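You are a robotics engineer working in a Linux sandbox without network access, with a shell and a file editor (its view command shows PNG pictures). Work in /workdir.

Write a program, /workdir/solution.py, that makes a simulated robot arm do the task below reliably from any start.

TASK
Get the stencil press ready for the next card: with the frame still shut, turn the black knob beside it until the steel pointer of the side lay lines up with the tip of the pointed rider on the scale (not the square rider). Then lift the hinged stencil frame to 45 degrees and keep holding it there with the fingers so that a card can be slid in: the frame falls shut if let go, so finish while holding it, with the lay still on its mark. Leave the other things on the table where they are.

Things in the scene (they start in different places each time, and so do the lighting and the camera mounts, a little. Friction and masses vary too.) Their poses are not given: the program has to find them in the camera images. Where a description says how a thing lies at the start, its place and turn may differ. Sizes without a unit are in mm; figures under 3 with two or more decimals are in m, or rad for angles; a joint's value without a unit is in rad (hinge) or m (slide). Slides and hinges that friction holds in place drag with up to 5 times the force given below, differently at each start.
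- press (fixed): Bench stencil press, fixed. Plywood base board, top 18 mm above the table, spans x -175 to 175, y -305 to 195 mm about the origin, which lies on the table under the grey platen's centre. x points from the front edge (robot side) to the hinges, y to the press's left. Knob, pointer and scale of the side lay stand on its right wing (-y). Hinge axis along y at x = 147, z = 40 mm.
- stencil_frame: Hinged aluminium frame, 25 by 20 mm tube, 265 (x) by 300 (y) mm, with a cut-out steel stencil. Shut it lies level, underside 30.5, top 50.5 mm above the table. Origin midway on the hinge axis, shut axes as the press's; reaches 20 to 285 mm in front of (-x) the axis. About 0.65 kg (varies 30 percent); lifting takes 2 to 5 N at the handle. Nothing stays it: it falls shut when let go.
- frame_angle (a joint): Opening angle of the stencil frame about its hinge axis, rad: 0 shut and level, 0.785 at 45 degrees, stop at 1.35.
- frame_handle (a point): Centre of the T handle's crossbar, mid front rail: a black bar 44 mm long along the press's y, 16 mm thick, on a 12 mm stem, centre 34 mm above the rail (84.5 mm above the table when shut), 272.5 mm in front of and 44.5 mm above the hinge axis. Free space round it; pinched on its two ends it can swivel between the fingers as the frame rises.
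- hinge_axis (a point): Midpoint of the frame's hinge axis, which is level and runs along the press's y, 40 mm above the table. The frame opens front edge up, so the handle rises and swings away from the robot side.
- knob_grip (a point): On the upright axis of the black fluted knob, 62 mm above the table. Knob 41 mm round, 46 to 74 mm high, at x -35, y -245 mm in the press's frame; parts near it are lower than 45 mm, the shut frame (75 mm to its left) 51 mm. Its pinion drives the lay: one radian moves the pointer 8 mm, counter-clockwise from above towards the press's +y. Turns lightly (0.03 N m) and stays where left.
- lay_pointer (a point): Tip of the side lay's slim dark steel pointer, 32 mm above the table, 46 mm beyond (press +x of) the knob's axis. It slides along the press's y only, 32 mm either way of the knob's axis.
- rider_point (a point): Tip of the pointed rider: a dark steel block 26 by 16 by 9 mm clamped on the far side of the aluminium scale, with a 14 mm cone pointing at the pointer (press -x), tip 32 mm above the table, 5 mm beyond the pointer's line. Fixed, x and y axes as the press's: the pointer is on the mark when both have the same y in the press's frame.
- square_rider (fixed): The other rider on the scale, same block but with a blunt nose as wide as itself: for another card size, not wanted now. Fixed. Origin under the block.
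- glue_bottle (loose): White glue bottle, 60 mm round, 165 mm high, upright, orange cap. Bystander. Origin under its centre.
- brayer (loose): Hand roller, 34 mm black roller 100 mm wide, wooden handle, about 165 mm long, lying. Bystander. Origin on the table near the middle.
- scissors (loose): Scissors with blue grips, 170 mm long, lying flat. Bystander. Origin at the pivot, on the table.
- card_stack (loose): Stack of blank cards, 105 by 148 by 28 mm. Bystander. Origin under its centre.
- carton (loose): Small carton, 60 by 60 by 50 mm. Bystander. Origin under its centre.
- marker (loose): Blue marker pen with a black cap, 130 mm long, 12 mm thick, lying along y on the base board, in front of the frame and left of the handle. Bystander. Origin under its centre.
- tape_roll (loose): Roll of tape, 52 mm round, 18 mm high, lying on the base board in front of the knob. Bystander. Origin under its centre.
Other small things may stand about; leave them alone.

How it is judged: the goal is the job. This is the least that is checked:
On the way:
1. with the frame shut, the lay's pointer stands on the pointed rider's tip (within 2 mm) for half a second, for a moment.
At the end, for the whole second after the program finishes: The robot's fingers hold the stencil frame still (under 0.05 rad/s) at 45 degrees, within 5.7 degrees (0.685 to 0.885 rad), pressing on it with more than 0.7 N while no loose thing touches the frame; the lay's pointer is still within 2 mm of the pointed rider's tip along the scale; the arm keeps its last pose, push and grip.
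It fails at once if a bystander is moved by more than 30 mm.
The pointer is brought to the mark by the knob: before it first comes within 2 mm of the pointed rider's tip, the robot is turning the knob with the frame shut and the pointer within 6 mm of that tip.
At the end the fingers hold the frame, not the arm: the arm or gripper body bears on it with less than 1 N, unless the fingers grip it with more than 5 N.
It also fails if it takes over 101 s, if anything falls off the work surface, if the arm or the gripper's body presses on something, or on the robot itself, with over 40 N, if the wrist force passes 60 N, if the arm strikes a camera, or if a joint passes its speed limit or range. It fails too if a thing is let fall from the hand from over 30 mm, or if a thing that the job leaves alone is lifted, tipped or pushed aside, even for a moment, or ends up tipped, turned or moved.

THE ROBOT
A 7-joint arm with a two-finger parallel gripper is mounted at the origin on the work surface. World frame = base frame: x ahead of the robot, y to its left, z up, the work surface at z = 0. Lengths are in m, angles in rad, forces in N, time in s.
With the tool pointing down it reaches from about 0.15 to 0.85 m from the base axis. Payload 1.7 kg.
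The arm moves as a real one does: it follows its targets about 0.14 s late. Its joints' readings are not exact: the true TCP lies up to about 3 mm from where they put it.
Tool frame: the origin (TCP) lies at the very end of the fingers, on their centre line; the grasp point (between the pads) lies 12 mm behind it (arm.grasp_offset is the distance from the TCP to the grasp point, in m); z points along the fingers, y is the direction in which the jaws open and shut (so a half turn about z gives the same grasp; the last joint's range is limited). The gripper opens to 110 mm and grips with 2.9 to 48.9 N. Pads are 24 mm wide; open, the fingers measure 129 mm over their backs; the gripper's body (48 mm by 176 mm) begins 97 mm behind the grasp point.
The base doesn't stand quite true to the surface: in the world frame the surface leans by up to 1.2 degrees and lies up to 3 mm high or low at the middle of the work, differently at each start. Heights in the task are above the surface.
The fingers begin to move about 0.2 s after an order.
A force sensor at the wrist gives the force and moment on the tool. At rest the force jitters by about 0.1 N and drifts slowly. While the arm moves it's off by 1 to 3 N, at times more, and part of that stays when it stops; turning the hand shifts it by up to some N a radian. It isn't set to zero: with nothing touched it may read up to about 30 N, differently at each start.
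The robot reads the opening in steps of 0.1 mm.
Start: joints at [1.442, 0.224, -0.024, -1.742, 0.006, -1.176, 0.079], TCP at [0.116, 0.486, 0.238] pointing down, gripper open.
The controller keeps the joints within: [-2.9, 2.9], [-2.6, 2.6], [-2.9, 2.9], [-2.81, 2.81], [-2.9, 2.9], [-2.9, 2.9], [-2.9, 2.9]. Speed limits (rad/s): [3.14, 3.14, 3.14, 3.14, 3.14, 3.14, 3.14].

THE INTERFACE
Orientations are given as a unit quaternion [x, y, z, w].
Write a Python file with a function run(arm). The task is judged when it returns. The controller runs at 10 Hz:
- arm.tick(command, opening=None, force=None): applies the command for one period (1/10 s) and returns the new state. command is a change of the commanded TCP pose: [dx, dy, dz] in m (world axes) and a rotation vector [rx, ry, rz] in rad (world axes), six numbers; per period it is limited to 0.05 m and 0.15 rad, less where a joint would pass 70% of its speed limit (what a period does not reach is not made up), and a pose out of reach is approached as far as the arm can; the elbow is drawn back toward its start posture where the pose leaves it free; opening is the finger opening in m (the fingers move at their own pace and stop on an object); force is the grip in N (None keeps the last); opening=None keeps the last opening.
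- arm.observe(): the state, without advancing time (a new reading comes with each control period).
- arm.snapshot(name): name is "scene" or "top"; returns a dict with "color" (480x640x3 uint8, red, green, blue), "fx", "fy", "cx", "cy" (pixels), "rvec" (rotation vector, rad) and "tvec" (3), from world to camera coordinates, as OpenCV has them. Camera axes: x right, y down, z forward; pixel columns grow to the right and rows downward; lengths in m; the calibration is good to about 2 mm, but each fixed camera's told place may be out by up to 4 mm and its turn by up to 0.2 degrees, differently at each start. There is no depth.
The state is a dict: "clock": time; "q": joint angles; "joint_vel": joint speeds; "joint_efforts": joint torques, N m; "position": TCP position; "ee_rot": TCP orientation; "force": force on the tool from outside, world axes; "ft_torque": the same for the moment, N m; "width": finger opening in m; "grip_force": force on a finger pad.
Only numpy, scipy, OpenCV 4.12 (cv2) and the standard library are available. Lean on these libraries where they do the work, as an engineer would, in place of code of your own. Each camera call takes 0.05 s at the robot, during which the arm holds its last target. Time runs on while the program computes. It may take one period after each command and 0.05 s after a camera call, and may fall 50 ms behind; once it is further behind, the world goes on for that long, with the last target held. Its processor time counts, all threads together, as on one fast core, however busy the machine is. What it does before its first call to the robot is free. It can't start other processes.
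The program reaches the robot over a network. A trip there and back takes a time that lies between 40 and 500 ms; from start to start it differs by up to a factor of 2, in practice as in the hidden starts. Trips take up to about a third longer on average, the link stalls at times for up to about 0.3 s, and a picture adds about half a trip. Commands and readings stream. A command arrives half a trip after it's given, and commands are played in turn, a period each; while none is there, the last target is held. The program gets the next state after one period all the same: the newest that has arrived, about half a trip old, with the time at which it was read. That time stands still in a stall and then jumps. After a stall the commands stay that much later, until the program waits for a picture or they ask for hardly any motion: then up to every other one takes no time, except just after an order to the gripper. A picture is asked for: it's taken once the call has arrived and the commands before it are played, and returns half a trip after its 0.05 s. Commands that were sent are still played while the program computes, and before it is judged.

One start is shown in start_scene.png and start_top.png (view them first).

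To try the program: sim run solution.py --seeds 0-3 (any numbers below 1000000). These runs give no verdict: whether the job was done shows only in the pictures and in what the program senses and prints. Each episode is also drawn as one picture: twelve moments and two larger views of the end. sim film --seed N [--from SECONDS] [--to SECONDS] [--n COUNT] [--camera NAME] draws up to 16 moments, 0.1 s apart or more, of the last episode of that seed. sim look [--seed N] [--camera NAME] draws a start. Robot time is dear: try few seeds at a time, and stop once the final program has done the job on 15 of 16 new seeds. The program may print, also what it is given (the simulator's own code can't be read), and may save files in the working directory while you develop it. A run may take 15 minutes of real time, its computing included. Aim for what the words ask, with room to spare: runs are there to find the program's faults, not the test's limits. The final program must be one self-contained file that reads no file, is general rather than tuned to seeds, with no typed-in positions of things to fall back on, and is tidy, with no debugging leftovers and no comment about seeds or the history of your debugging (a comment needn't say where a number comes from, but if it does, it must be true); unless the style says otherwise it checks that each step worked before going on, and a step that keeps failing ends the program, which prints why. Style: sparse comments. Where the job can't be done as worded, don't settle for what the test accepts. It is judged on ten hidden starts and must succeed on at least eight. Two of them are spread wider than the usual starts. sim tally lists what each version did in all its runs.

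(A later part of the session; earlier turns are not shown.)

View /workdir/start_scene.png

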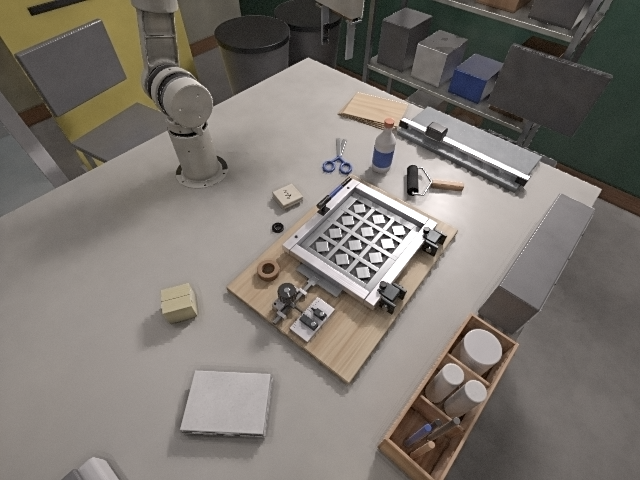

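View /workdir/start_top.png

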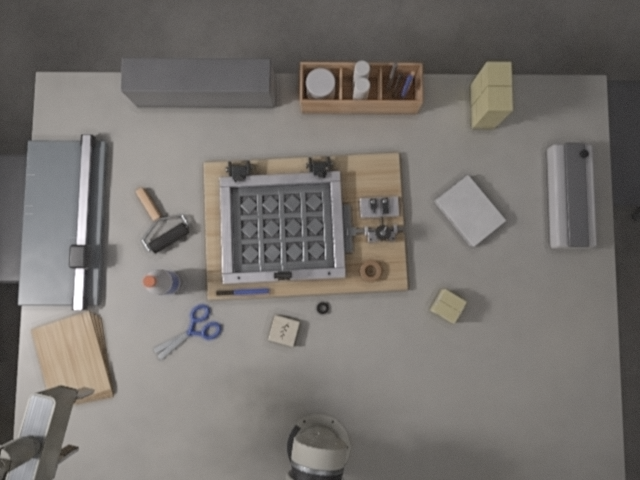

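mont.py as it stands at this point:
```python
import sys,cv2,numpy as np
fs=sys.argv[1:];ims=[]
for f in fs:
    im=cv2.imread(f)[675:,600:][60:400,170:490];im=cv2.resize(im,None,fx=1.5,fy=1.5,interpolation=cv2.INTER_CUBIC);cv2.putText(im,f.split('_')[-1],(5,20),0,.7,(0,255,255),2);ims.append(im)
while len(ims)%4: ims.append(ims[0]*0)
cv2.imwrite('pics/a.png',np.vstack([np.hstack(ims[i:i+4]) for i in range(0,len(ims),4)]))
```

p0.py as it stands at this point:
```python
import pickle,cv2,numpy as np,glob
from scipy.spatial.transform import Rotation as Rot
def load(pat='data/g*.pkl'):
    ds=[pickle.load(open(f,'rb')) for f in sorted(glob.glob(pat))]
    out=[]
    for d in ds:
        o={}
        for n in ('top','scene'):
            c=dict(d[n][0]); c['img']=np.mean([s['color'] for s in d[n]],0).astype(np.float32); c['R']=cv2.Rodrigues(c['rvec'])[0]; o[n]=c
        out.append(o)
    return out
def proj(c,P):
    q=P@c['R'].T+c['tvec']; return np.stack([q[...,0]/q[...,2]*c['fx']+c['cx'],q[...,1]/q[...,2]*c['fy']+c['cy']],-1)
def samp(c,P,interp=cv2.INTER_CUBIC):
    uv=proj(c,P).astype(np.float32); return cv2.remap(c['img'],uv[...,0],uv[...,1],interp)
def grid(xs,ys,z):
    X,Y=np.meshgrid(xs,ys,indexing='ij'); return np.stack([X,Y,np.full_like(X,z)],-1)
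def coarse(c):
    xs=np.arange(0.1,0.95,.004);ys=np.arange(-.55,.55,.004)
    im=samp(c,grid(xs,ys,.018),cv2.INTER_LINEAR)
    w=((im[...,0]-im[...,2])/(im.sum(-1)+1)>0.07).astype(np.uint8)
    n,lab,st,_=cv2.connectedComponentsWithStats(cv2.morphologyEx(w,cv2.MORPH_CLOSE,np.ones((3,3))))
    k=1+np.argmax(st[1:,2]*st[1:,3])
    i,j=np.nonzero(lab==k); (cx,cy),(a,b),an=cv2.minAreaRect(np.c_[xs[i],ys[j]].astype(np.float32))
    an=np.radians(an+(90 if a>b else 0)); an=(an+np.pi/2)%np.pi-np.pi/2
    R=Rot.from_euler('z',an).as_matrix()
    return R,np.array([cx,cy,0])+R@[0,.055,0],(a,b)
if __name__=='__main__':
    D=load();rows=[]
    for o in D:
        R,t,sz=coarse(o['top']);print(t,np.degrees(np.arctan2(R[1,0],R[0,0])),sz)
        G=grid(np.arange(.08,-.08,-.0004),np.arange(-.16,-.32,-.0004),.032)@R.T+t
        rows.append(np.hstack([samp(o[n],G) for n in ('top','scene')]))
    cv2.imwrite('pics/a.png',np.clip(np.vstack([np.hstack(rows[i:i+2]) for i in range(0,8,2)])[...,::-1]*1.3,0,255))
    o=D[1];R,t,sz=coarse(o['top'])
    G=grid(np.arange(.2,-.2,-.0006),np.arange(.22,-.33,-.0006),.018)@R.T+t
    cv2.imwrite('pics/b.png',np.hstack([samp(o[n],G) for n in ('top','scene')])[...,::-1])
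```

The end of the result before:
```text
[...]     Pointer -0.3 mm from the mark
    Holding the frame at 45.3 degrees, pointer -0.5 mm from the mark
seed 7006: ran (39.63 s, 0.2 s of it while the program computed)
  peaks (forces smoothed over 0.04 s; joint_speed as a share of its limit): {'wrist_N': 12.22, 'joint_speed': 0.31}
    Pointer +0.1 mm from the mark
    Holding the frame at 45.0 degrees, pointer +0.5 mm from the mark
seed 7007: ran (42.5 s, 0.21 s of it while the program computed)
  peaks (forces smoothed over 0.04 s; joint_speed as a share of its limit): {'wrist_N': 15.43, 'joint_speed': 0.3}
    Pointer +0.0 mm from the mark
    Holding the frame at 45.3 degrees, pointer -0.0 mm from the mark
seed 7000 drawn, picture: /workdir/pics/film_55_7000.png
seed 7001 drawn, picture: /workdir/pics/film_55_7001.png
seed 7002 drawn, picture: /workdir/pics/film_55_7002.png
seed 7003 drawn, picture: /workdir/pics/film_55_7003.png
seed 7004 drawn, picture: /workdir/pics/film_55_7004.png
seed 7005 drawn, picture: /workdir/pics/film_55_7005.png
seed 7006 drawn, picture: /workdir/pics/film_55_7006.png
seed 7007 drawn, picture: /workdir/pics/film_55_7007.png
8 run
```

```bash
cd /workdir; sim run solution.py --seeds 7008-7015 | grep -v -e '^  printed' -e drawn; sim tally; python3 mont.py pics/film_*_70??.png; cat > m2.py <<'E'
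import glob,cv2,numpy as np
ims=[]
for f in sorted(glob.glob('pics/film_*_70??.png')):
    im=cv2.imread(f)[675:,600:][245:365,215:345];im=cv2.resize(im,None,fx=3.5,fy=3.5,interpolation=cv2.INTER_LANCZOS4);cv2.putText(im,f[-8:-4],(5,20),0,.7,(0,255,255),2);ims.append(im)
cv2.imwrite('pics/b.png',np.vstack([np.hstack(ims[i:i+4]) for i in range(0,16,4)]))
E
python3 m2.py
```

View /workdir/pics/a.png

View /workdir/pics/b.png

```bash
cd /workdir; cat solution.py
```

```text
seed 7008: ran (41.42 s, 0.21 s of it while the program computed)
  peaks (forces smoothed over 0.04 s; joint_speed as a share of its limit): {'wrist_N': 9.48, 'joint_speed': 0.3}
    Pointer +0.3 mm from the mark
    Holding the frame at 45.2 degrees, pointer +0.6 mm from the mark
seed 7009: ran (42.06 s, 0.2 s of it while the program computed)
  peaks (forces smoothed over 0.04 s; joint_speed as a share of its limit): {'wrist_N': 17.14, 'joint_speed': 0.3}
    Pointer +0.2 mm from the mark
    Holding the frame at 44.9 degrees, pointer +0.3 mm from the mark
seed 7010: ran (41.29 s, 0.23 s of it while the program computed)
  peaks (forces smoothed over 0.04 s; joint_speed as a share of its limit): {'wrist_N': 8.32, 'joint_speed': 0.46}
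    Pointer -0.4 mm from the mark
    Holding the frame at 45.4 degrees, pointer -0.3 mm from the mark
seed 7011: ran (38.87 s, 0.22 s of it while the program computed)
  peaks (forces smoothed over 0.04 s; joint_speed as a share of its limit): {'wrist_N': 9.68, 'joint_speed': 0.31}
    Pointer -0.1 mm from the mark
    Holding the frame at 45.2 degrees, pointer +0.2 mm from the mark
seed 7012: ran (42.13 s, 0.21 s of it while the program computed)
  peaks (forces smoothed over 0.04 s; joint_speed as a share of its limit): {'wrist_N': 11.96, 'joint_speed': 0.3}
    Pointer -0.5 mm from the mark
    Holding the frame at 45.0 degrees, pointer -0.5 mm from the mark
seed 7013: ran (39.13 s, 0.2 s of it while the program computed)
  peaks (forces smoothed over 0.04 s; joint_speed as a share of its limit): {'wrist_N': 8.53, 'joint_speed': 0.3}
    Pointer +0.2 mm from the mark
    Holding the frame at 45.3 degrees, pointer +0.1 mm from the mark
seed 7014: ran (39.21 s, 0.19 s of it while the program computed)
  peaks (forces smoothed over 0.04 s; joint_speed as a share of its limit): {'wrist_N': 9.84, 'joint_speed': 0.3}
    Pointer -0.2 mm from the mark
    Holding the frame at 45.3 degrees, pointer -0.1 mm from the mark
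seed 7015: ran (40.35 s, 0.24 s of it while the program computed)
  peaks (forces smoothed over 0.04 s; joint_speed as a share of its limit): {'wrist_N': 8.52, 'joint_speed': 0.45}
    Pointer -0.2 mm from the mark
    Holding the frame at 45.3 degrees, pointer +0.1 mm from the mark
8 run
version 1, grab.py: 32 runs, on seeds 0-11,100-119; peak wrist force 0 N, highest fall 0 mm, largest shift of a thing to be left alone 0 mm
version 2, exp.py: 1 runs, on seeds 0; peak wrist force 11 N, highest fall 0 mm, largest shift of a thing to be left alone 0 mm
version 3, solution.py: 4 runs, on seeds 20-23; peak wrist force 16 N, highest fall 0 mm, largest shift of a thing to be left alone 0 mm
version 4, exp.py: 1 runs, on seeds 24; peak wrist force 13 N, highest fall 0 mm, largest shift of a thing to be left alone 0 mm
version 5, solution.py: 8 runs, on seeds 5000-5007; peak wrist force 14 N, highest fall 0 mm, largest shift of a thing to be left alone 0 mm
version 6, exp.py: 1 runs, on seeds 5003; peak wrist force 14 N, highest fall 0 mm, largest shift of a thing to be left alone 0 mm
version 7, solution.py as it stands: 16 runs, on seeds 7000-7015; peak wrist force 17 N, highest fall 0 mm, largest shift of a thing to be left alone 0 mm
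```

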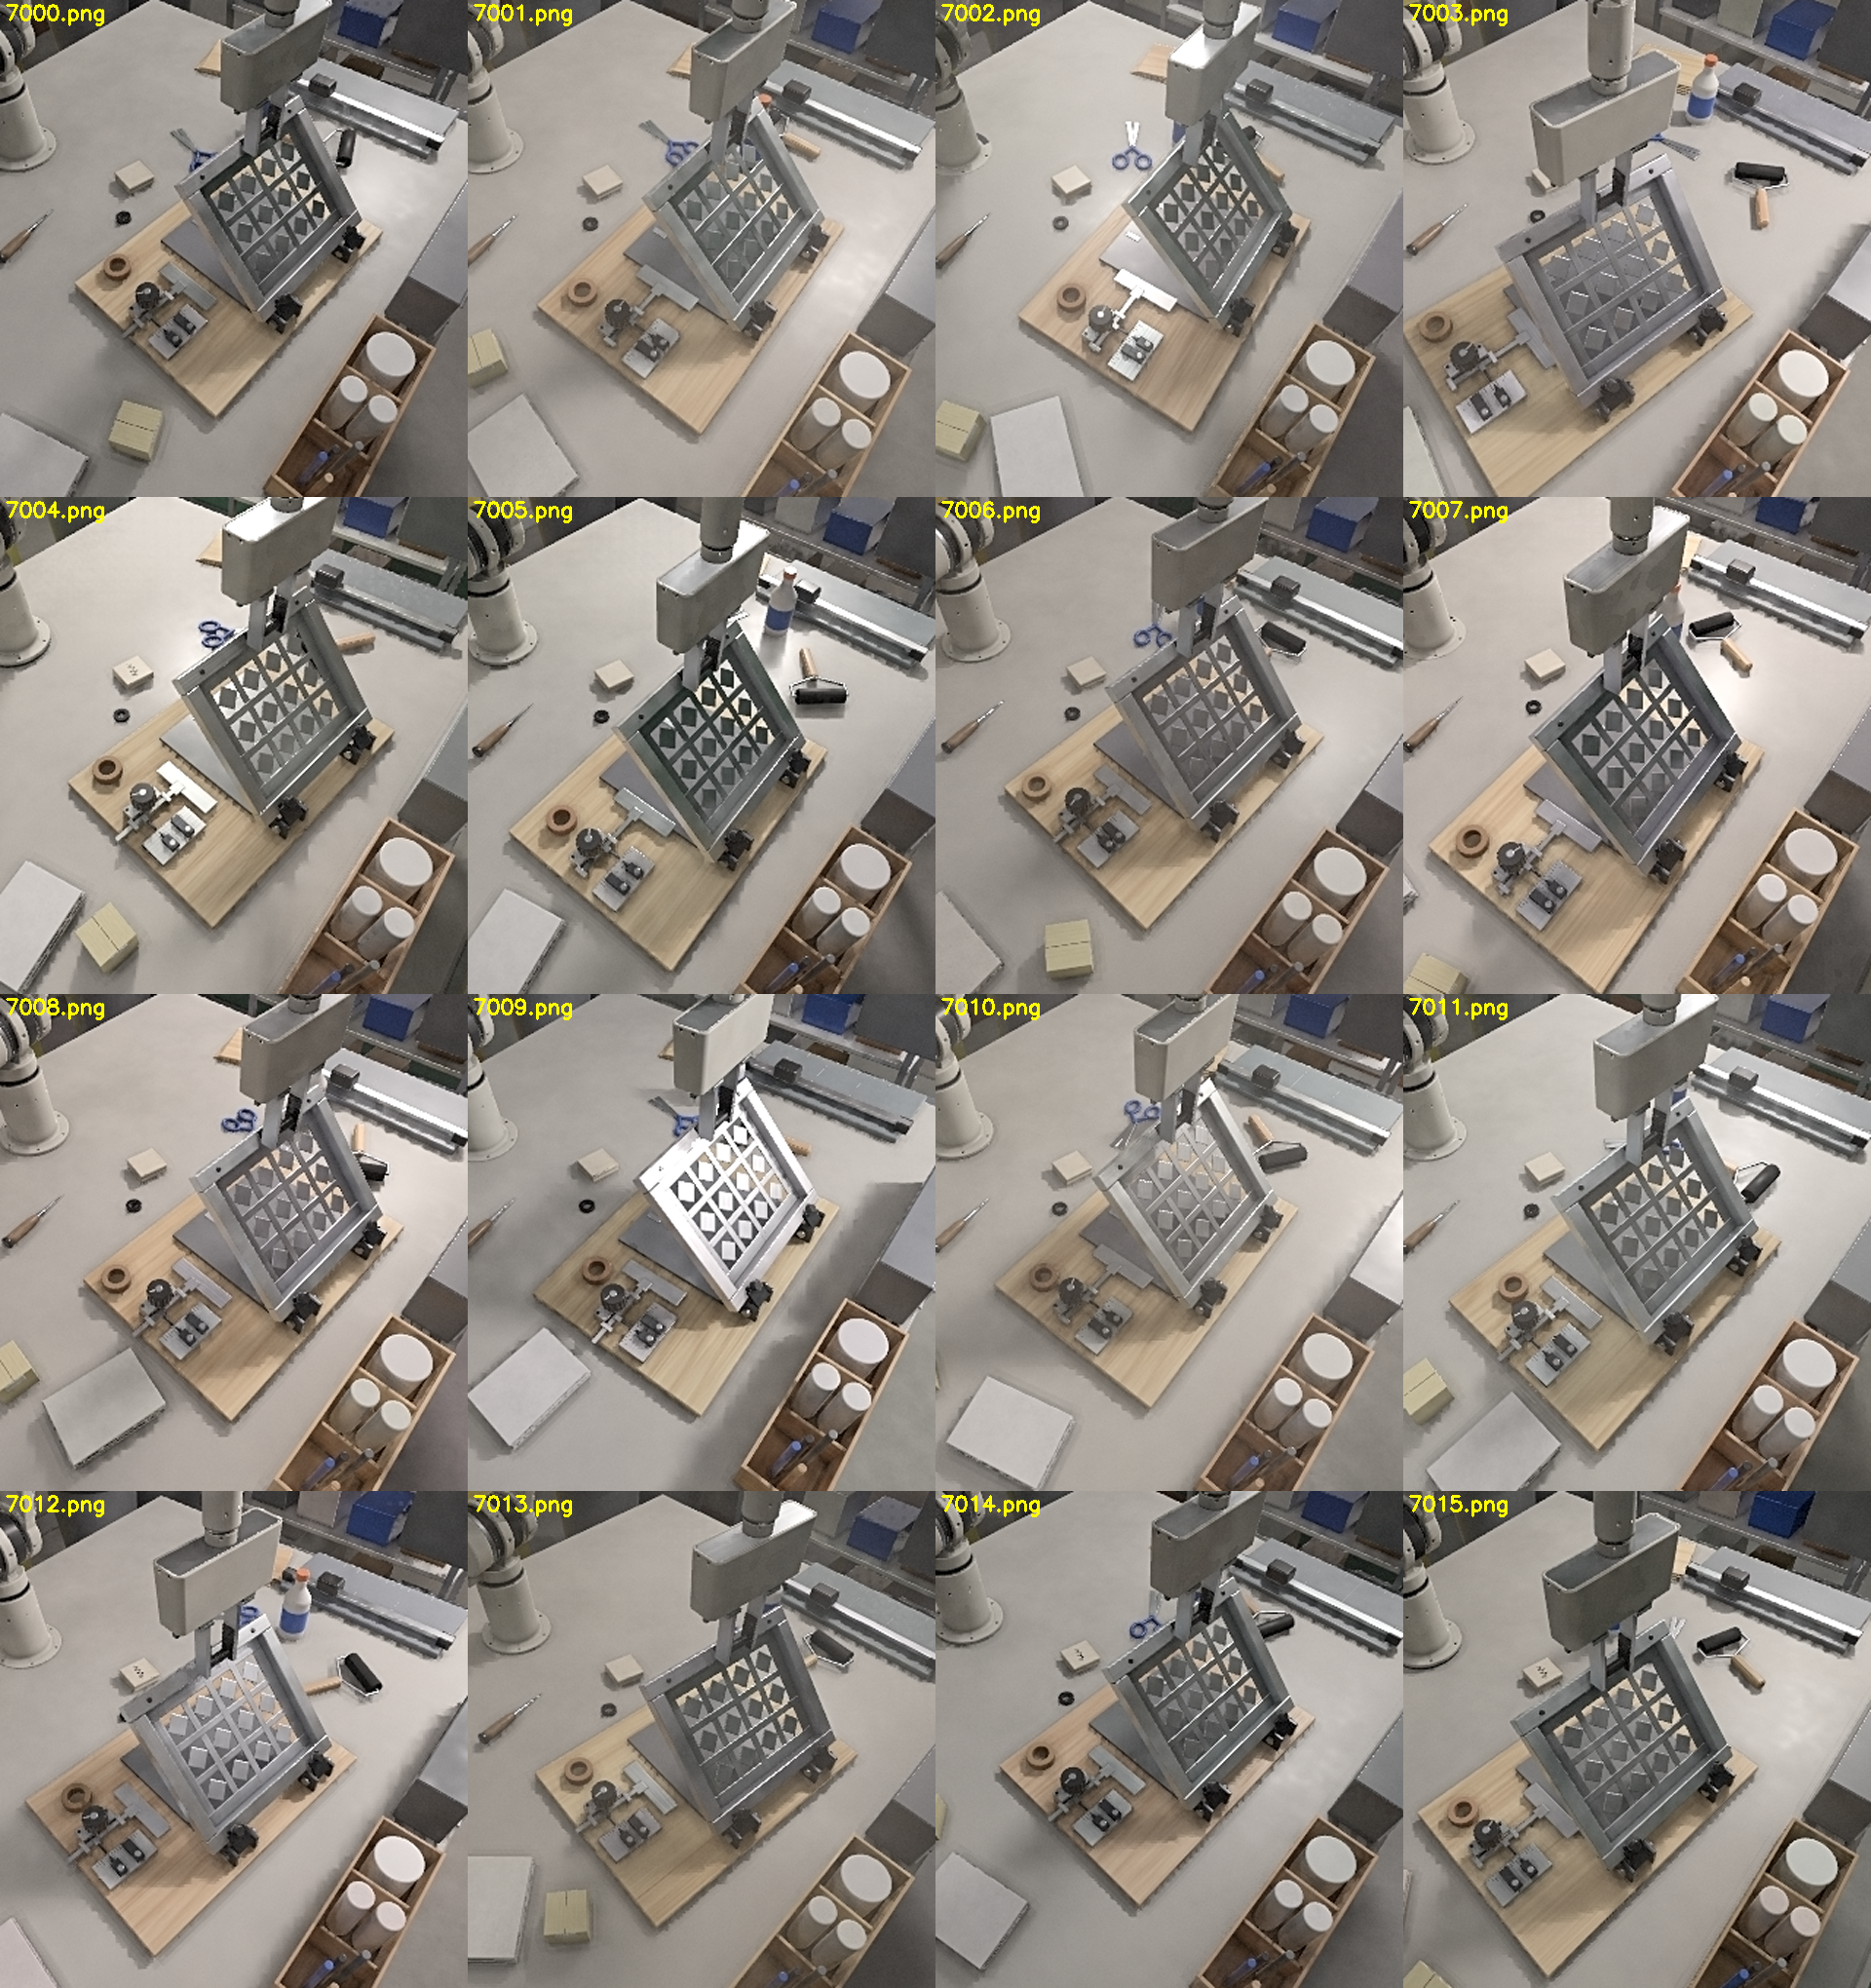

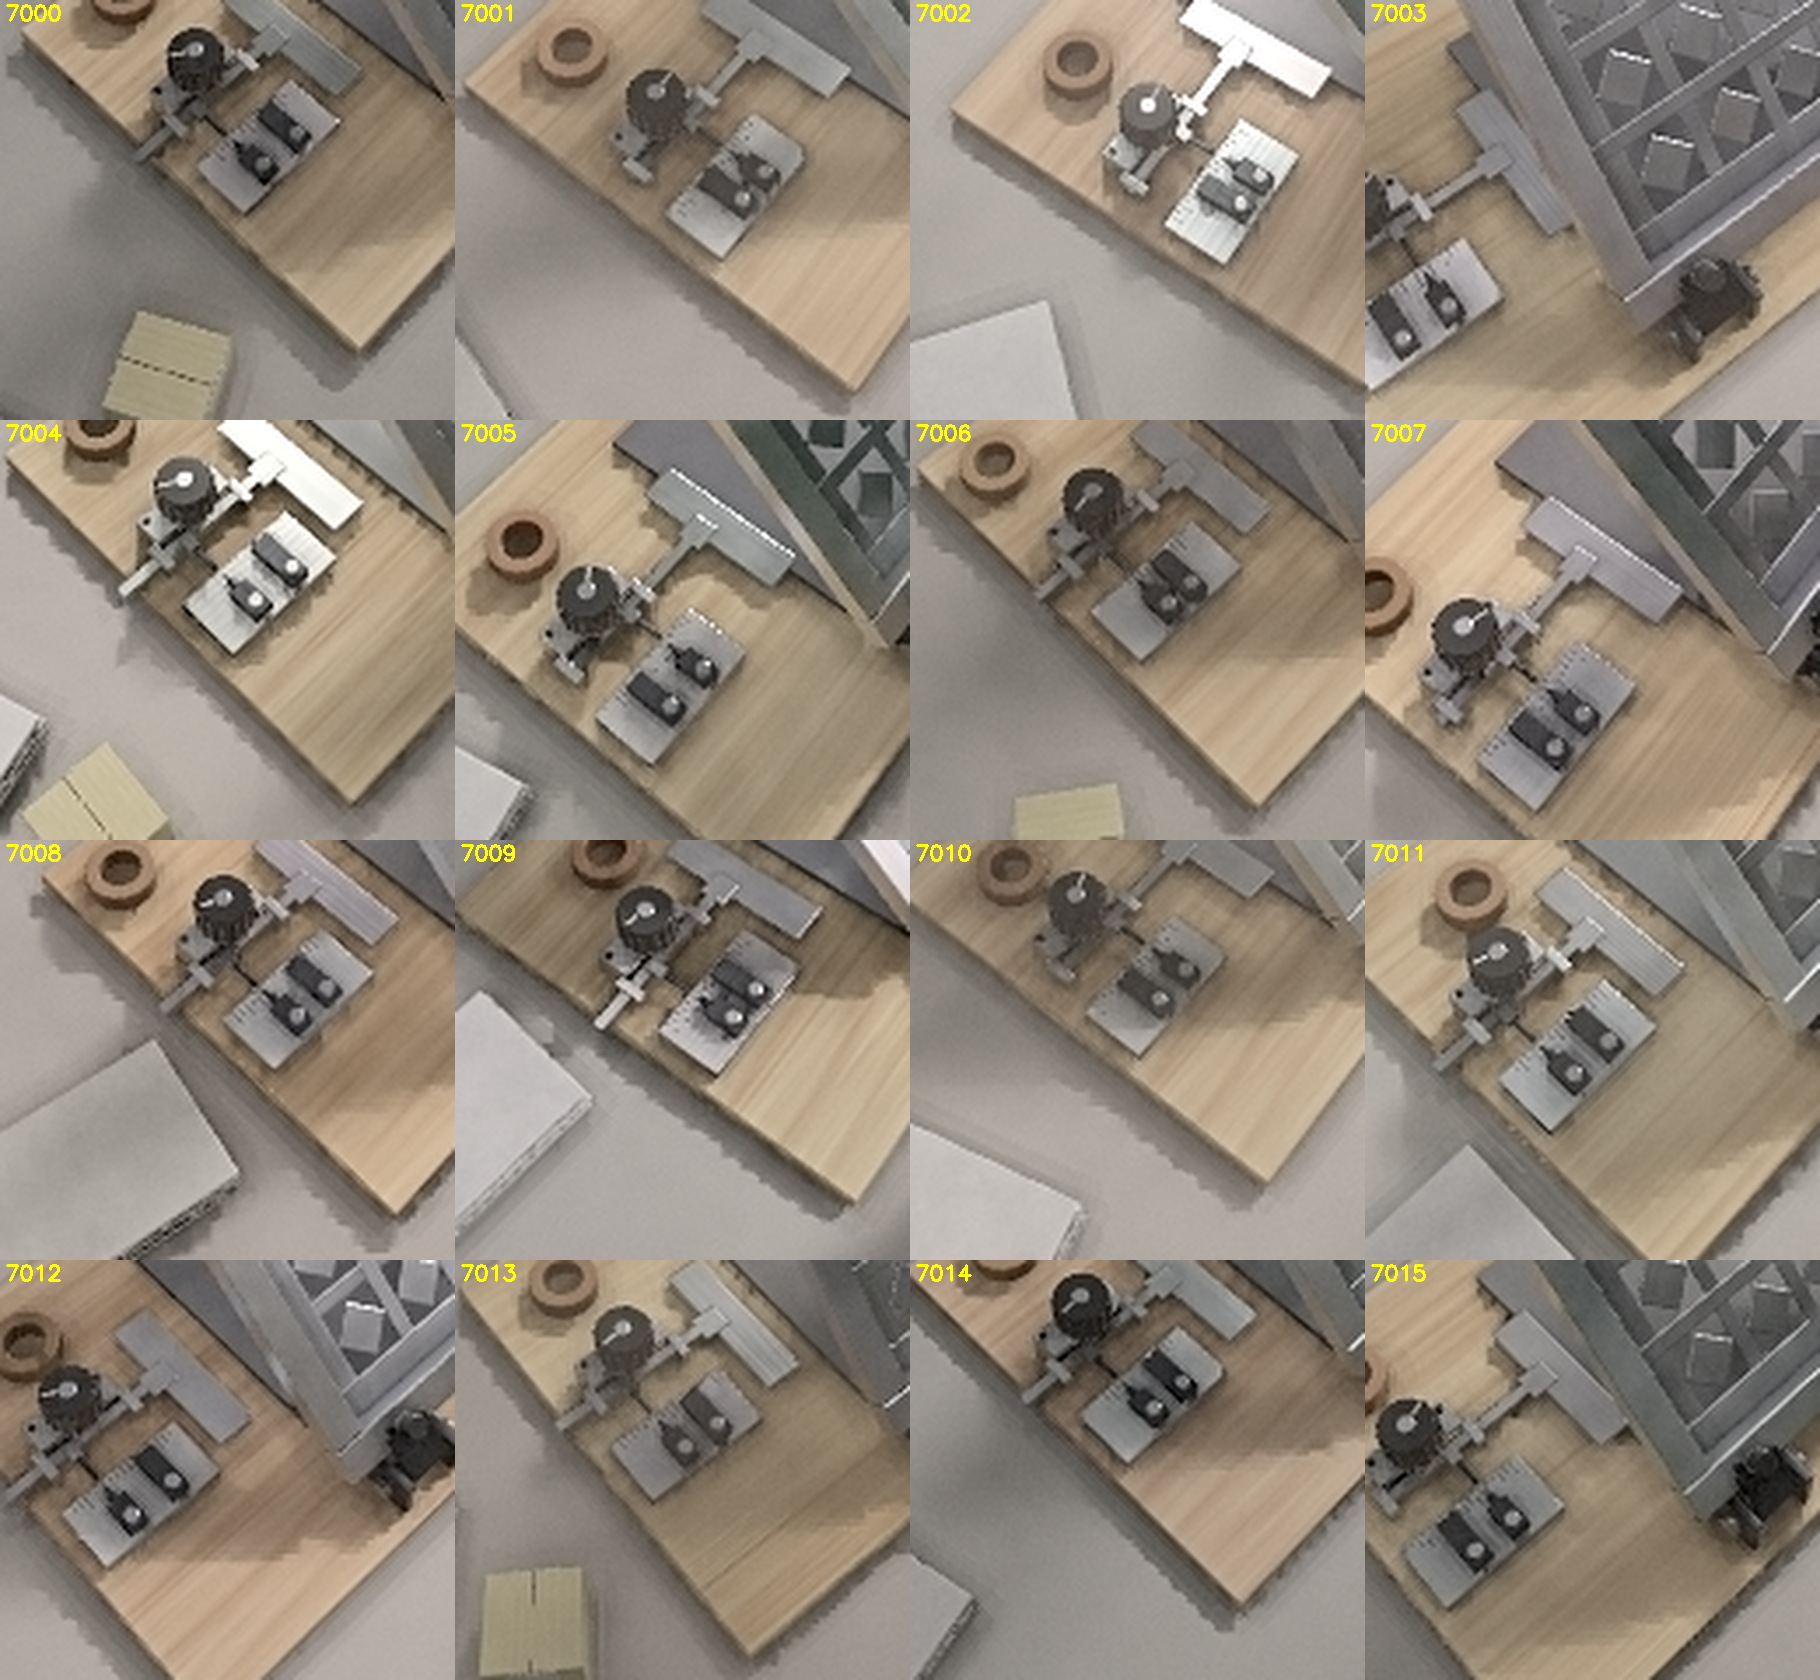

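```text
"""Set the stencil press's side lay to the pointed rider, then hold the frame at 45 degrees."""
from dataclasses import dataclass, replace

import cv2
import numpy as np
from scipy.ndimage import gaussian_filter1d
from scipy.optimize import least_squares
from scipy.spatial.transform import Rotation as Rot

# Geometry in the press's own frame, m.
BOARD_X, BOARD_Y, BOARD_Z = (-0.175, 0.175), (-0.305, 0.195), 0.018
FRAME_X, FRAME_Y = (-0.138, 0.127), (-0.15, 0.15)
KNOB = np.array([-0.035, -0.245, 0.062])
KNOB_WIDTH, KNOB_CAP_Z = 0.040, 0.075
LAY_Z, LAY_PER_RAD, LAY_TRAVEL = 0.032, 0.008, 0.032
SCREW_X, SCREW_Z = 0.047, 0.0395
SCALE_Y = np.arange(-0.046, 0.04601, 0.00025)  # measured from the knob's axis
HINGE = np.array([0.147, 0.0, 0.040])
HANDLE_ARM = np.array([-0.2725, 0.0, 0.0445])
HANDLE_WIDTH = 0.044
OPEN_ANGLE = np.pi / 4

DT = 0.1
TRIES = 3
TRAVEL_Z, HOVER_Z = 0.26, 0.15
JAWS_OPEN = 0.075
LIGHT_GRIP, FIRM_GRIP, FORCE_LIMIT = 10.0, 24.0, 30.0
WRIST_SWING = 2.0
LAY_GOAL, LAY_LIMIT = 0.0006, 0.0013
X, Y, Z = np.eye(3)


class Failure(Exception):
    pass


def retry(step, *args):
    for _ in range(TRIES - 1):
        try:
            return step(*args)
        except Failure as reason:
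            print(f"Trying again: {reason}")
    return step(*args)


def peak(xs, values):
    """Place and height of the maximum, interpolated between samples."""
    k = int(np.clip(np.argmax(values), 1, len(values) - 2))
    a, b, c = values[k - 1:k + 2]
    bend = a - 2 * b + c
    shift = np.clip(0.5 * (a - c) / bend, -1, 1) if bend < 0 else 0.0
    return xs[k] + shift * (xs[1] - xs[0]), b


def grid(xs, ys, z):
    gx, gy = np.meshgrid(xs, ys, indexing="ij")
    return np.stack([gx, gy, np.full_like(gx, z)], -1)


class Pose:
    def __init__(self, rot, origin):
        self.rot, self.origin = rot, np.array(origin, float)

    def __call__(self, points):
        return self.rot.apply(points) + self.origin

    def local(self, points):
        return self.rot.inv().apply(points - self.origin)


@dataclass
class View:
    """A picture with its camera's pose, in whichever frame is convenient."""

    name: str
    image: np.ndarray
    focal: np.ndarray
    centre: np.ndarray
    rot: np.ndarray
    eye: np.ndarray

    @classmethod
    def take(cls, arm, name, count=2):
        shots = [arm.snapshot(name) for _ in range(count)]
        s = shots[0]
        rot = cv2.Rodrigues(np.asarray(s["rvec"], float))[0]
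        image = np.mean([shot["color"] for shot in shots], 0).astype(np.float32)
        return cls(name, image, np.array([s["fx"], s["fy"]]), np.array([s["cx"], s["cy"]]),
                   rot, -rot.T @ np.ravel(s["tvec"]))

    def retaken(self, arm):
        return replace(self, image=View.take(arm, self.name).image)

    def seen_from(self, pose, error):
        return replace(self, rot=self.rot @ (Rot.from_rotvec(error[3:]) * pose.rot).as_matrix(),
                       eye=pose.local(self.eye + error[:3]))

    def project(self, points):
        p = (points - self.eye) @ self.rot.T
        return p[..., :2] / p[..., 2:] * self.focal + self.centre

    def on_plane(self, pixels, z):
        rays = np.c_[(pixels - self.centre) / self.focal, np.ones(len(pixels))] @ self.rot
        return self.eye + rays * ((z - self.eye[2]) / rays[:, 2])[:, None]

    def sample(self, points):
        uv = self.project(points).astype(np.float32)
        return cv2.remap(self.image, uv[..., 0], uv[..., 1], cv2.INTER_CUBIC)


def inside(points, x_range, y_range, margin=0.0):
    x, y = points[..., 0], points[..., 1]
    return ((x > x_range[0] - margin) & (x < x_range[1] + margin)
            & (y > y_range[0] - margin) & (y < y_range[1] + margin))


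def rough_press_pose(top):
    """Search the top view for the pattern of plywood round a grey frame on a grey table."""
    step, half = 0.005, 80
    xs, ys = np.arange(-0.2, 1.3, step), np.arange(-0.9, 0.9, step)
    image = top.sample(grid(xs, ys, BOARD_Z))
    warmth = np.clip((image[..., 0] - image[..., 2]) / (image.sum(-1) + 1), -0.05, 0.16)
    span = np.arange(-half, half + 1) * step
    found = []
    for yaw in np.radians(np.arange(-70, 71, 2)):
        rot = Rot.from_euler("z", yaw)
        points = grid(span, span, 0) @ rot.as_matrix()
        wood = inside(points, BOARD_X, BOARD_Y) & ~inside(points, FRAME_X, FRAME_Y)
        grey = inside(points, BOARD_X, BOARD_Y, 0.025) & ~wood
        kernel = (wood / wood.sum() - grey / grey.sum()).astype(np.float32)
        _, score, _, (j, i) = cv2.minMaxLoc(cv2.matchTemplate(warmth, kernel, cv2.TM_CCORR))
        found.append((score, Pose(rot, [xs[i + half], ys[j + half], 0])))
    score, pose = max(found, key=lambda candidate: candidate[0])
    if score < 0.025:
        raise Failure("the press is not in the top view")
    return pose


def board_edges(view, reach):
    """Points of the board's outline: model point, outward normal, pixel where it is seen."""
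    (x0, x1), (y0, y1) = BOARD_X, BOARD_Y
    across = np.arange(-reach - 0.004, reach + 0.00401, 0.0005)
    along = np.linspace(-0.015, 0.015, 15)
    found = []
    for a, b, normal in (((x0, y0), (x0, y1), -X), ((x1, y0), (x1, y1), X),
                         ((x0, y0), (x1, y0), -Y), ((x0, y1), (x1, y1), Y)):
        z = 0.0 if (view.eye[:2] - a) @ normal[:2] > 0 else BOARD_Z
        for share in np.linspace(0.08, 0.92, 14):
            point = (1 - share) * np.r_[a, z] + share * np.r_[b, z]
            strip = view.sample(point + across[:, None, None] * normal
                                + along[None, :, None] * np.cross(Z, normal)).mean(1)
            warmth = (strip[:, 0] - strip[:, 2]) / (strip.sum(1).mean() + 1)
            drop = -gaussian_filter1d(warmth, 3, order=1, mode="nearest")
            offset, strength = peak(across[8:-8], drop[8:-8])
            if strength > 0.002 and abs(offset) < reach - 0.001:
                found.append((point, normal, view.project(point + offset * normal)))
    if len(found) < 14:
        raise Failure("too little of the board's outline is visible")
    return [np.array(column) for column in zip(*found)]


def locate_press(arm):
    """Fit the press's pose and the cameras' mounting errors to the board's outline."""
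    views = [View.take(arm, name) for name in ("top", "scene")]
    rough = rough_press_pose(views[0])
    # Unknowns: press pose (6), then each camera's error (6 each), then each outline's bloom.
    x = np.r_[rough.origin, rough.rot.as_rotvec(), np.zeros(14)]
    spread = np.r_[0.0025, 0.01, 0.01, np.full(14, 0.002)]

    def unpack(x):
        pose = Pose(Rot.from_rotvec(x[3:6]), x[:3])
        return pose, [view.seen_from(pose, error) for view, error in zip(views, x[6:18].reshape(2, 6))]

    def misfit(x):
        return np.concatenate([((view.on_plane(pixels, points[:, 2]) - points) * normals).sum(1) - bloom
                               for view, (points, normals, pixels), bloom
                               in zip(unpack(x)[1], edges, x[18:])])

    def residuals(x):
        mm = misfit(x) / 0.001
        return np.r_[0.5 * np.sign(mm) * np.sqrt(np.log1p(mm ** 2)), np.r_[x[2:5], x[6:]] / spread]

    for reach in (0.018, 0.008, 0.006):
        edges = [board_edges(view, reach) for view in unpack(x)[1]]
        x = least_squares(residuals, x, x_scale=0.001, max_nfev=30).x
    if np.median(np.abs(misfit(x))) > 0.0015:
        raise Failure("the board's outline does not fit the pictures")
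    return unpack(x)


def scale_profile(view, x0, x1):
    """Colour along the scale, averaged over a band of the press's x."""
    return view.sample(grid(np.linspace(x0, x1, 15), KNOB[1] + SCALE_Y, LAY_Z)).mean(0)


def peak_near(values, y, reach):
    near = np.abs(SCALE_Y - y) < reach
    return peak(SCALE_Y[near], values[near])[0]


def find_disc(view, guess, radius, ring, reach):
    """Centre of a bright level disc that has a dark ring round it."""
    step = 0.0004
    inner, margin = int(ring[1] / step), int(reach / step)
    span = np.arange(-inner - margin, inner + margin + 1) * step
    image = view.sample(guess + grid(span, span, 0)).mean(-1)
    distance = np.hypot(*np.meshgrid(span[margin:-margin], span[margin:-margin]))
    disc, surround = distance < radius, (distance > ring[0]) & (distance < ring[1])
    kernel = (disc / disc.sum() - surround / surround.sum()).astype(np.float32)
    for _ in range(2):
        match = cv2.matchTemplate(image, kernel, cv2.TM_CCORR)
        i, j = np.unravel_index(match.argmax(), match.shape)
        face = image[i:i + len(kernel), j:j + len(kernel)][distance < 0.7 * radius]
        image = np.minimum(image, np.float32(np.percentile(face, 30)))  # flattens glints
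    shifts = span[inner:-inner]
    return guess + [peak(shifts, match[:, j])[0], peak(shifts, match[i])[0], 0]


def find_rider(view):
    """The pointed rider's place on the scale: the median by its block, its cone and its screw."""
    blocks = scale_profile(view, 0.031, 0.039).mean(1)
    noses = scale_profile(view, 0.018, 0.025).mean(1)
    slope = gaussian_filter1d(blocks, 4, order=1)
    half = 0.0085
    score = np.interp(SCALE_Y + half, SCALE_Y, slope) - np.interp(SCALE_Y - half, SCALE_Y, slope)
    score[np.abs(SCALE_Y) > LAY_TRAVEL + 0.003] = -np.inf
    riders = []
    for _ in range(2):
        y = SCALE_Y[score.argmax()]
        score[np.abs(SCALE_Y - y) < 2 * half] = -np.inf
        y = (peak_near(-slope, y - half, 0.003) + peak_near(slope, y + half, 0.003)) / 2
        away = np.abs(SCALE_Y - y)
        # The bright scale shows beside a cone, but not beside a square nose.
        beside_nose = noses[np.abs(away - 0.005) < 0.0012].mean()
        riders.append((beside_nose / (blocks[away < 0.005].mean() + 1), y))
    (blunt, _), (pointed, block) = sorted(riders)
    if pointed < 1.2 * blunt:
        raise Failure("cannot tell the pointed rider from the square one")
    cone = peak_near(gaussian_filter1d(noses, 6, order=2), block, 0.004)
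    screw = find_disc(view, np.array([SCREW_X, KNOB[1] + block, SCREW_Z]), 0.0045, (0.0052, 0.007), 0.005)
    readings = np.sort([block, cone, screw[1] - KNOB[1]])
    if np.diff(readings).min() > 0.0014:
        raise Failure("the readings of the rider disagree")
    return readings[1]


def find_pointer(view):
    """The pointer's place on the scale, read from the knob's index line and confirmed on the rod.

    Glints and shadows shift the thin rod's image by a millimetre or so, but hardly the line's.
    """
    cap = find_disc(view, np.r_[KNOB[:2], KNOB_CAP_Z], 0.006, (0.008, 0.017), 0.01)
    angles = np.arange(-np.pi, np.pi, 0.02)
    spokes = np.linspace(0.009, 0.016, 8)[:, None, None] * np.c_[np.cos(angles), np.sin(angles), 0 * angles]
    angle = peak(angles, gaussian_filter1d(view.sample(cap + spokes).mean((0, 2)), 5, mode="wrap"))[0]
    band = scale_profile(view, -0.006, 0.006)
    dark = gaussian_filter1d(band[:, 0], 5, order=2)
    grey = gaussian_filter1d(band[:, 0] - band[:, 2], 8, order=2)
    # The index line points along +x at mid travel; the rod settles which whole turn it is.
    options = cap[1] - KNOB[1] + LAY_PER_RAD * (angle + 2 * np.pi * np.array([-1, 0, 1]))
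    index = max(options[np.abs(options) < LAY_TRAVEL + 0.003],
                key=lambda y: dark[np.abs(SCALE_Y - y) < 0.003].max())
    if min(abs(peak_near(ridge, index, 0.008) - index) for ridge in (dark, grey)) > 0.002:
        raise Failure("the pointer is not where the knob's index line puts it")
    return index


def lay_gap(arm, views):
    """How far the pointer has to go along +y. The scene camera is sharper, so it is asked first."""
    for view in sorted(views, key=lambda view: view.name != "scene"):
        view = view.retaken(arm)
        try:
            return find_rider(view) - find_pointer(view)
        except Failure as reason:
            print(f"{view.name} camera: {reason}")
    raise Failure("neither camera can read the scale")


def ramp(seconds):
    """Progress per period of a move that starts and stops smoothly."""
    count = int(np.ceil(seconds / DT))
    return (1 - np.cos(np.pi * np.arange(1, count + 1) / count)) / 2


class Hand:
    """Drives the downward-pointing tool by position and yaw in the press's frame."""

    def __init__(self, arm, press):
        self.arm, self.press = arm, press
        self.state = arm.observe()
        self.rot = Rot.from_quat(self.state["ee_rot"])
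        self.position = self.measured()
        heading = (press.rot.inv() * self.rot).apply(X)
        self.yaw = np.arctan2(heading[1], heading[0])
        self.free_force = np.array(self.state["force"])
        self.offset = np.zeros(3)  # where the fingers found things, less where the cameras saw them

    def measured(self):
        return self.press.local(np.array(self.state["position"]))

    def load(self):
        return np.linalg.norm(self.state["force"] - self.free_force)

    def neutral_yaw(self, position):
        """The yaw that leaves the last joint in the middle of its range."""
        outward = position - self.press.local(np.zeros(3))
        return np.arctan2(outward[1], outward[0])

    def step(self, position, yaw):
        rot = self.press.rot * Rot.from_euler("xz", [np.pi, yaw])
        self.state = self.arm.tick(np.r_[self.press.rot.apply(position - self.position),
                                         (rot * self.rot.inv()).as_rotvec()])
        self.position, self.yaw, self.rot = position, yaw, rot

    def rest(self, ticks, **gripper):
        for _ in range(ticks):
            self.state = self.arm.tick(np.zeros(6), **gripper)
            gripper = {}

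    def settle(self):
        self.arm.snapshot("top")  # returns only once all commands have been played
        self.rest(3)

    def follow(self, path, seconds, guarded=True):
        for s in ramp(seconds):
            self.step(*path(s))
            if guarded and self.load() > FORCE_LIMIT:
                raise Failure(f"the hand met {self.load():.0f} N of resistance")

    def move(self, position, yaw=None, speed=0.18, spin=0.7, guarded=True):
        start, start_yaw = self.position, self.yaw
        turn = 0.0 if yaw is None else yaw - start_yaw
        seconds = max(np.linalg.norm(position - start) / speed, abs(turn) / spin, 0.3)
        self.follow(lambda s: (start + s * (position - start), start_yaw + s * turn), seconds, guarded)

    def jaws(self, opening, force):
        self.rest(1, opening=opening, force=force)
        self.settle()
        widths = {}  # by clock, since a stalled link repeats its last reading
        for _ in range(30):
            self.rest(1)
            widths[self.state["clock"]] = self.state["width"]
            if len(widths) >= 3 and np.ptp(list(widths.values())[-3:]) < 0.00025:
                break

    def release(self):
        for _ in range(TRIES):
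            self.jaws(JAWS_OPEN, LIGHT_GRIP)
            if self.state["width"] > JAWS_OPEN - 0.01:
                return
        raise Failure("the fingers do not open")

    def rise(self):
        self.move(np.r_[self.position[:2], max(self.position[2], HOVER_Z)], speed=0.12, guarded=False)

    def descend(self, point, yaw):
        target = point + self.offset
        self.move(np.r_[target[:2], HOVER_Z], yaw)
        self.move(target + 0.04 * Z, speed=0.08)
        self.free_force = np.array(self.state["force"])
        self.move(target, speed=0.035)
        self.settle()
        if self.load() > 10 or np.linalg.norm(self.measured() - target) > 0.004:
            raise Failure("the open fingers did not get down freely")

    def holds(self, width):
        return abs(self.state["width"] - width) < 0.004 and self.state["grip_force"] > LIGHT_GRIP / 2

    def grasp(self, width, name):
        """Close on a fixed thing and give way to it: the grip pulls the springy arm to its centre."""
        lag = self.measured() - self.position
        across = np.array([np.sin(self.yaw), -np.cos(self.yaw), 0])
        self.jaws(0.0, LIGHT_GRIP)
        for _ in range(4):
            pull = (self.measured() - self.position - lag) @ across * across
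            self.offset += pull
            self.move(self.position + pull)
            if np.linalg.norm(pull) < 0.001:
                break
            self.settle()
        if not self.holds(width):
            raise Failure(f"the fingers missed the {name} (opening {self.state['width'] * 1000:.1f} mm)")

    def tighten(self):
        self.rest(4, opening=0.0, force=FIRM_GRIP)


def turn_knob(hand, angle, yaw):
    """Turn by the angle, gripping at the given yaw, or after centring on the knob if there is none."""
    angle = np.clip(angle, -2 * WRIST_SWING, 2 * WRIST_SWING)
    point = KNOB - 0.006 * Z
    neutral = hand.neutral_yaw(point)
    try:
        if yaw is None or abs(yaw + angle - neutral) > WRIST_SWING:
            yaw = neutral - angle / 2
            hand.descend(point, yaw + np.copysign(np.pi / 2, angle))
            hand.grasp(KNOB_WIDTH, "knob")
            hand.release()
            hand.move(hand.position, yaw)
            hand.settle()
        else:
            hand.descend(point, yaw)
        hand.grasp(KNOB_WIDTH, "knob")
        hand.tighten()
        hand.move(hand.position, yaw + angle, spin=0.55)
        hand.settle()
        return yaw + angle
    finally:
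        hand.release()
        hand.rise()


def set_lay(hand, views):
    gap, yaw = retry(lay_gap, hand.arm, views), None
    hand.rest(1, opening=JAWS_OPEN)
    hand.move(np.r_[KNOB[:2], TRAVEL_Z], hand.neutral_yaw(KNOB))
    for _ in range(TRIES):
        try:
            yaw = turn_knob(hand, gap / LAY_PER_RAD, yaw)
        except Failure as reason:
            print(f"Turning the knob failed: {reason}")
            yaw = None
        hand.move(np.r_[(HINGE + HANDLE_ARM + hand.offset)[:2], HOVER_Z], 0.0)
        gap = retry(lay_gap, hand.arm, views)
        print(f"Pointer {gap * 1000:+.1f} mm from the mark")
        if abs(gap) < LAY_GOAL:
            return
    if abs(gap) > LAY_LIMIT:
        raise Failure("the pointer could not be brought to the mark")


def lift_frame(hand):
    """Pinch the handle's ends and carry it along its arc, letting it swivel between the pads."""
    def on_arc(angle):
        return start + Rot.from_euler("y", angle).apply(HANDLE_ARM) - HANDLE_ARM, 0.0

    def angle_at(position):
        x, _, z = position - start + HANDLE_ARM
        return np.arctan2(z, -x) - np.arctan2(HANDLE_ARM[2], -HANDLE_ARM[0])

    start = None
    try:
        hand.descend(HINGE + HANDLE_ARM - 0.014 * Z, 0.0)
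        hand.grasp(HANDLE_WIDTH, "handle")
        hand.tighten()
        start = hand.position
        hand.follow(lambda s: on_arc(s * OPEN_ANGLE), 5.0)
        hand.settle()
        hand.rest(10)
        if not hand.holds(HANDLE_WIDTH):
            raise Failure("the handle slipped out of the fingers")
        angle = angle_at(hand.measured())
        if abs(angle - OPEN_ANGLE) > 0.05:
            raise Failure(f"the frame stopped at {np.degrees(angle):.0f} degrees")
        return angle
    except Failure:
        if start is not None and hand.holds(HANDLE_WIDTH):
            raised = angle_at(hand.position)
            hand.follow(lambda s: on_arc((1 - s) * raised), 4.0, guarded=False)
            hand.settle()
        hand.release()
        hand.rise()
        raise


def run(arm):
    try:
        press, views = retry(locate_press, arm)
        hand = Hand(arm, press)
        set_lay(hand, views)
        angle = retry(lift_frame, hand)
        gap = retry(lay_gap, arm, views)
        if abs(gap) > LAY_LIMIT:
            raise Failure(f"with the frame up, the pointer reads {gap * 1000:+.1f} mm from the mark")
        print(f"Holding the frame at {np.degrees(angle):.1f} degrees, "
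              f"pointer {gap * 1000:+.1f} mm from the mark")
    except Failure as reason:
        print(f"Stopped: {reason}")
```

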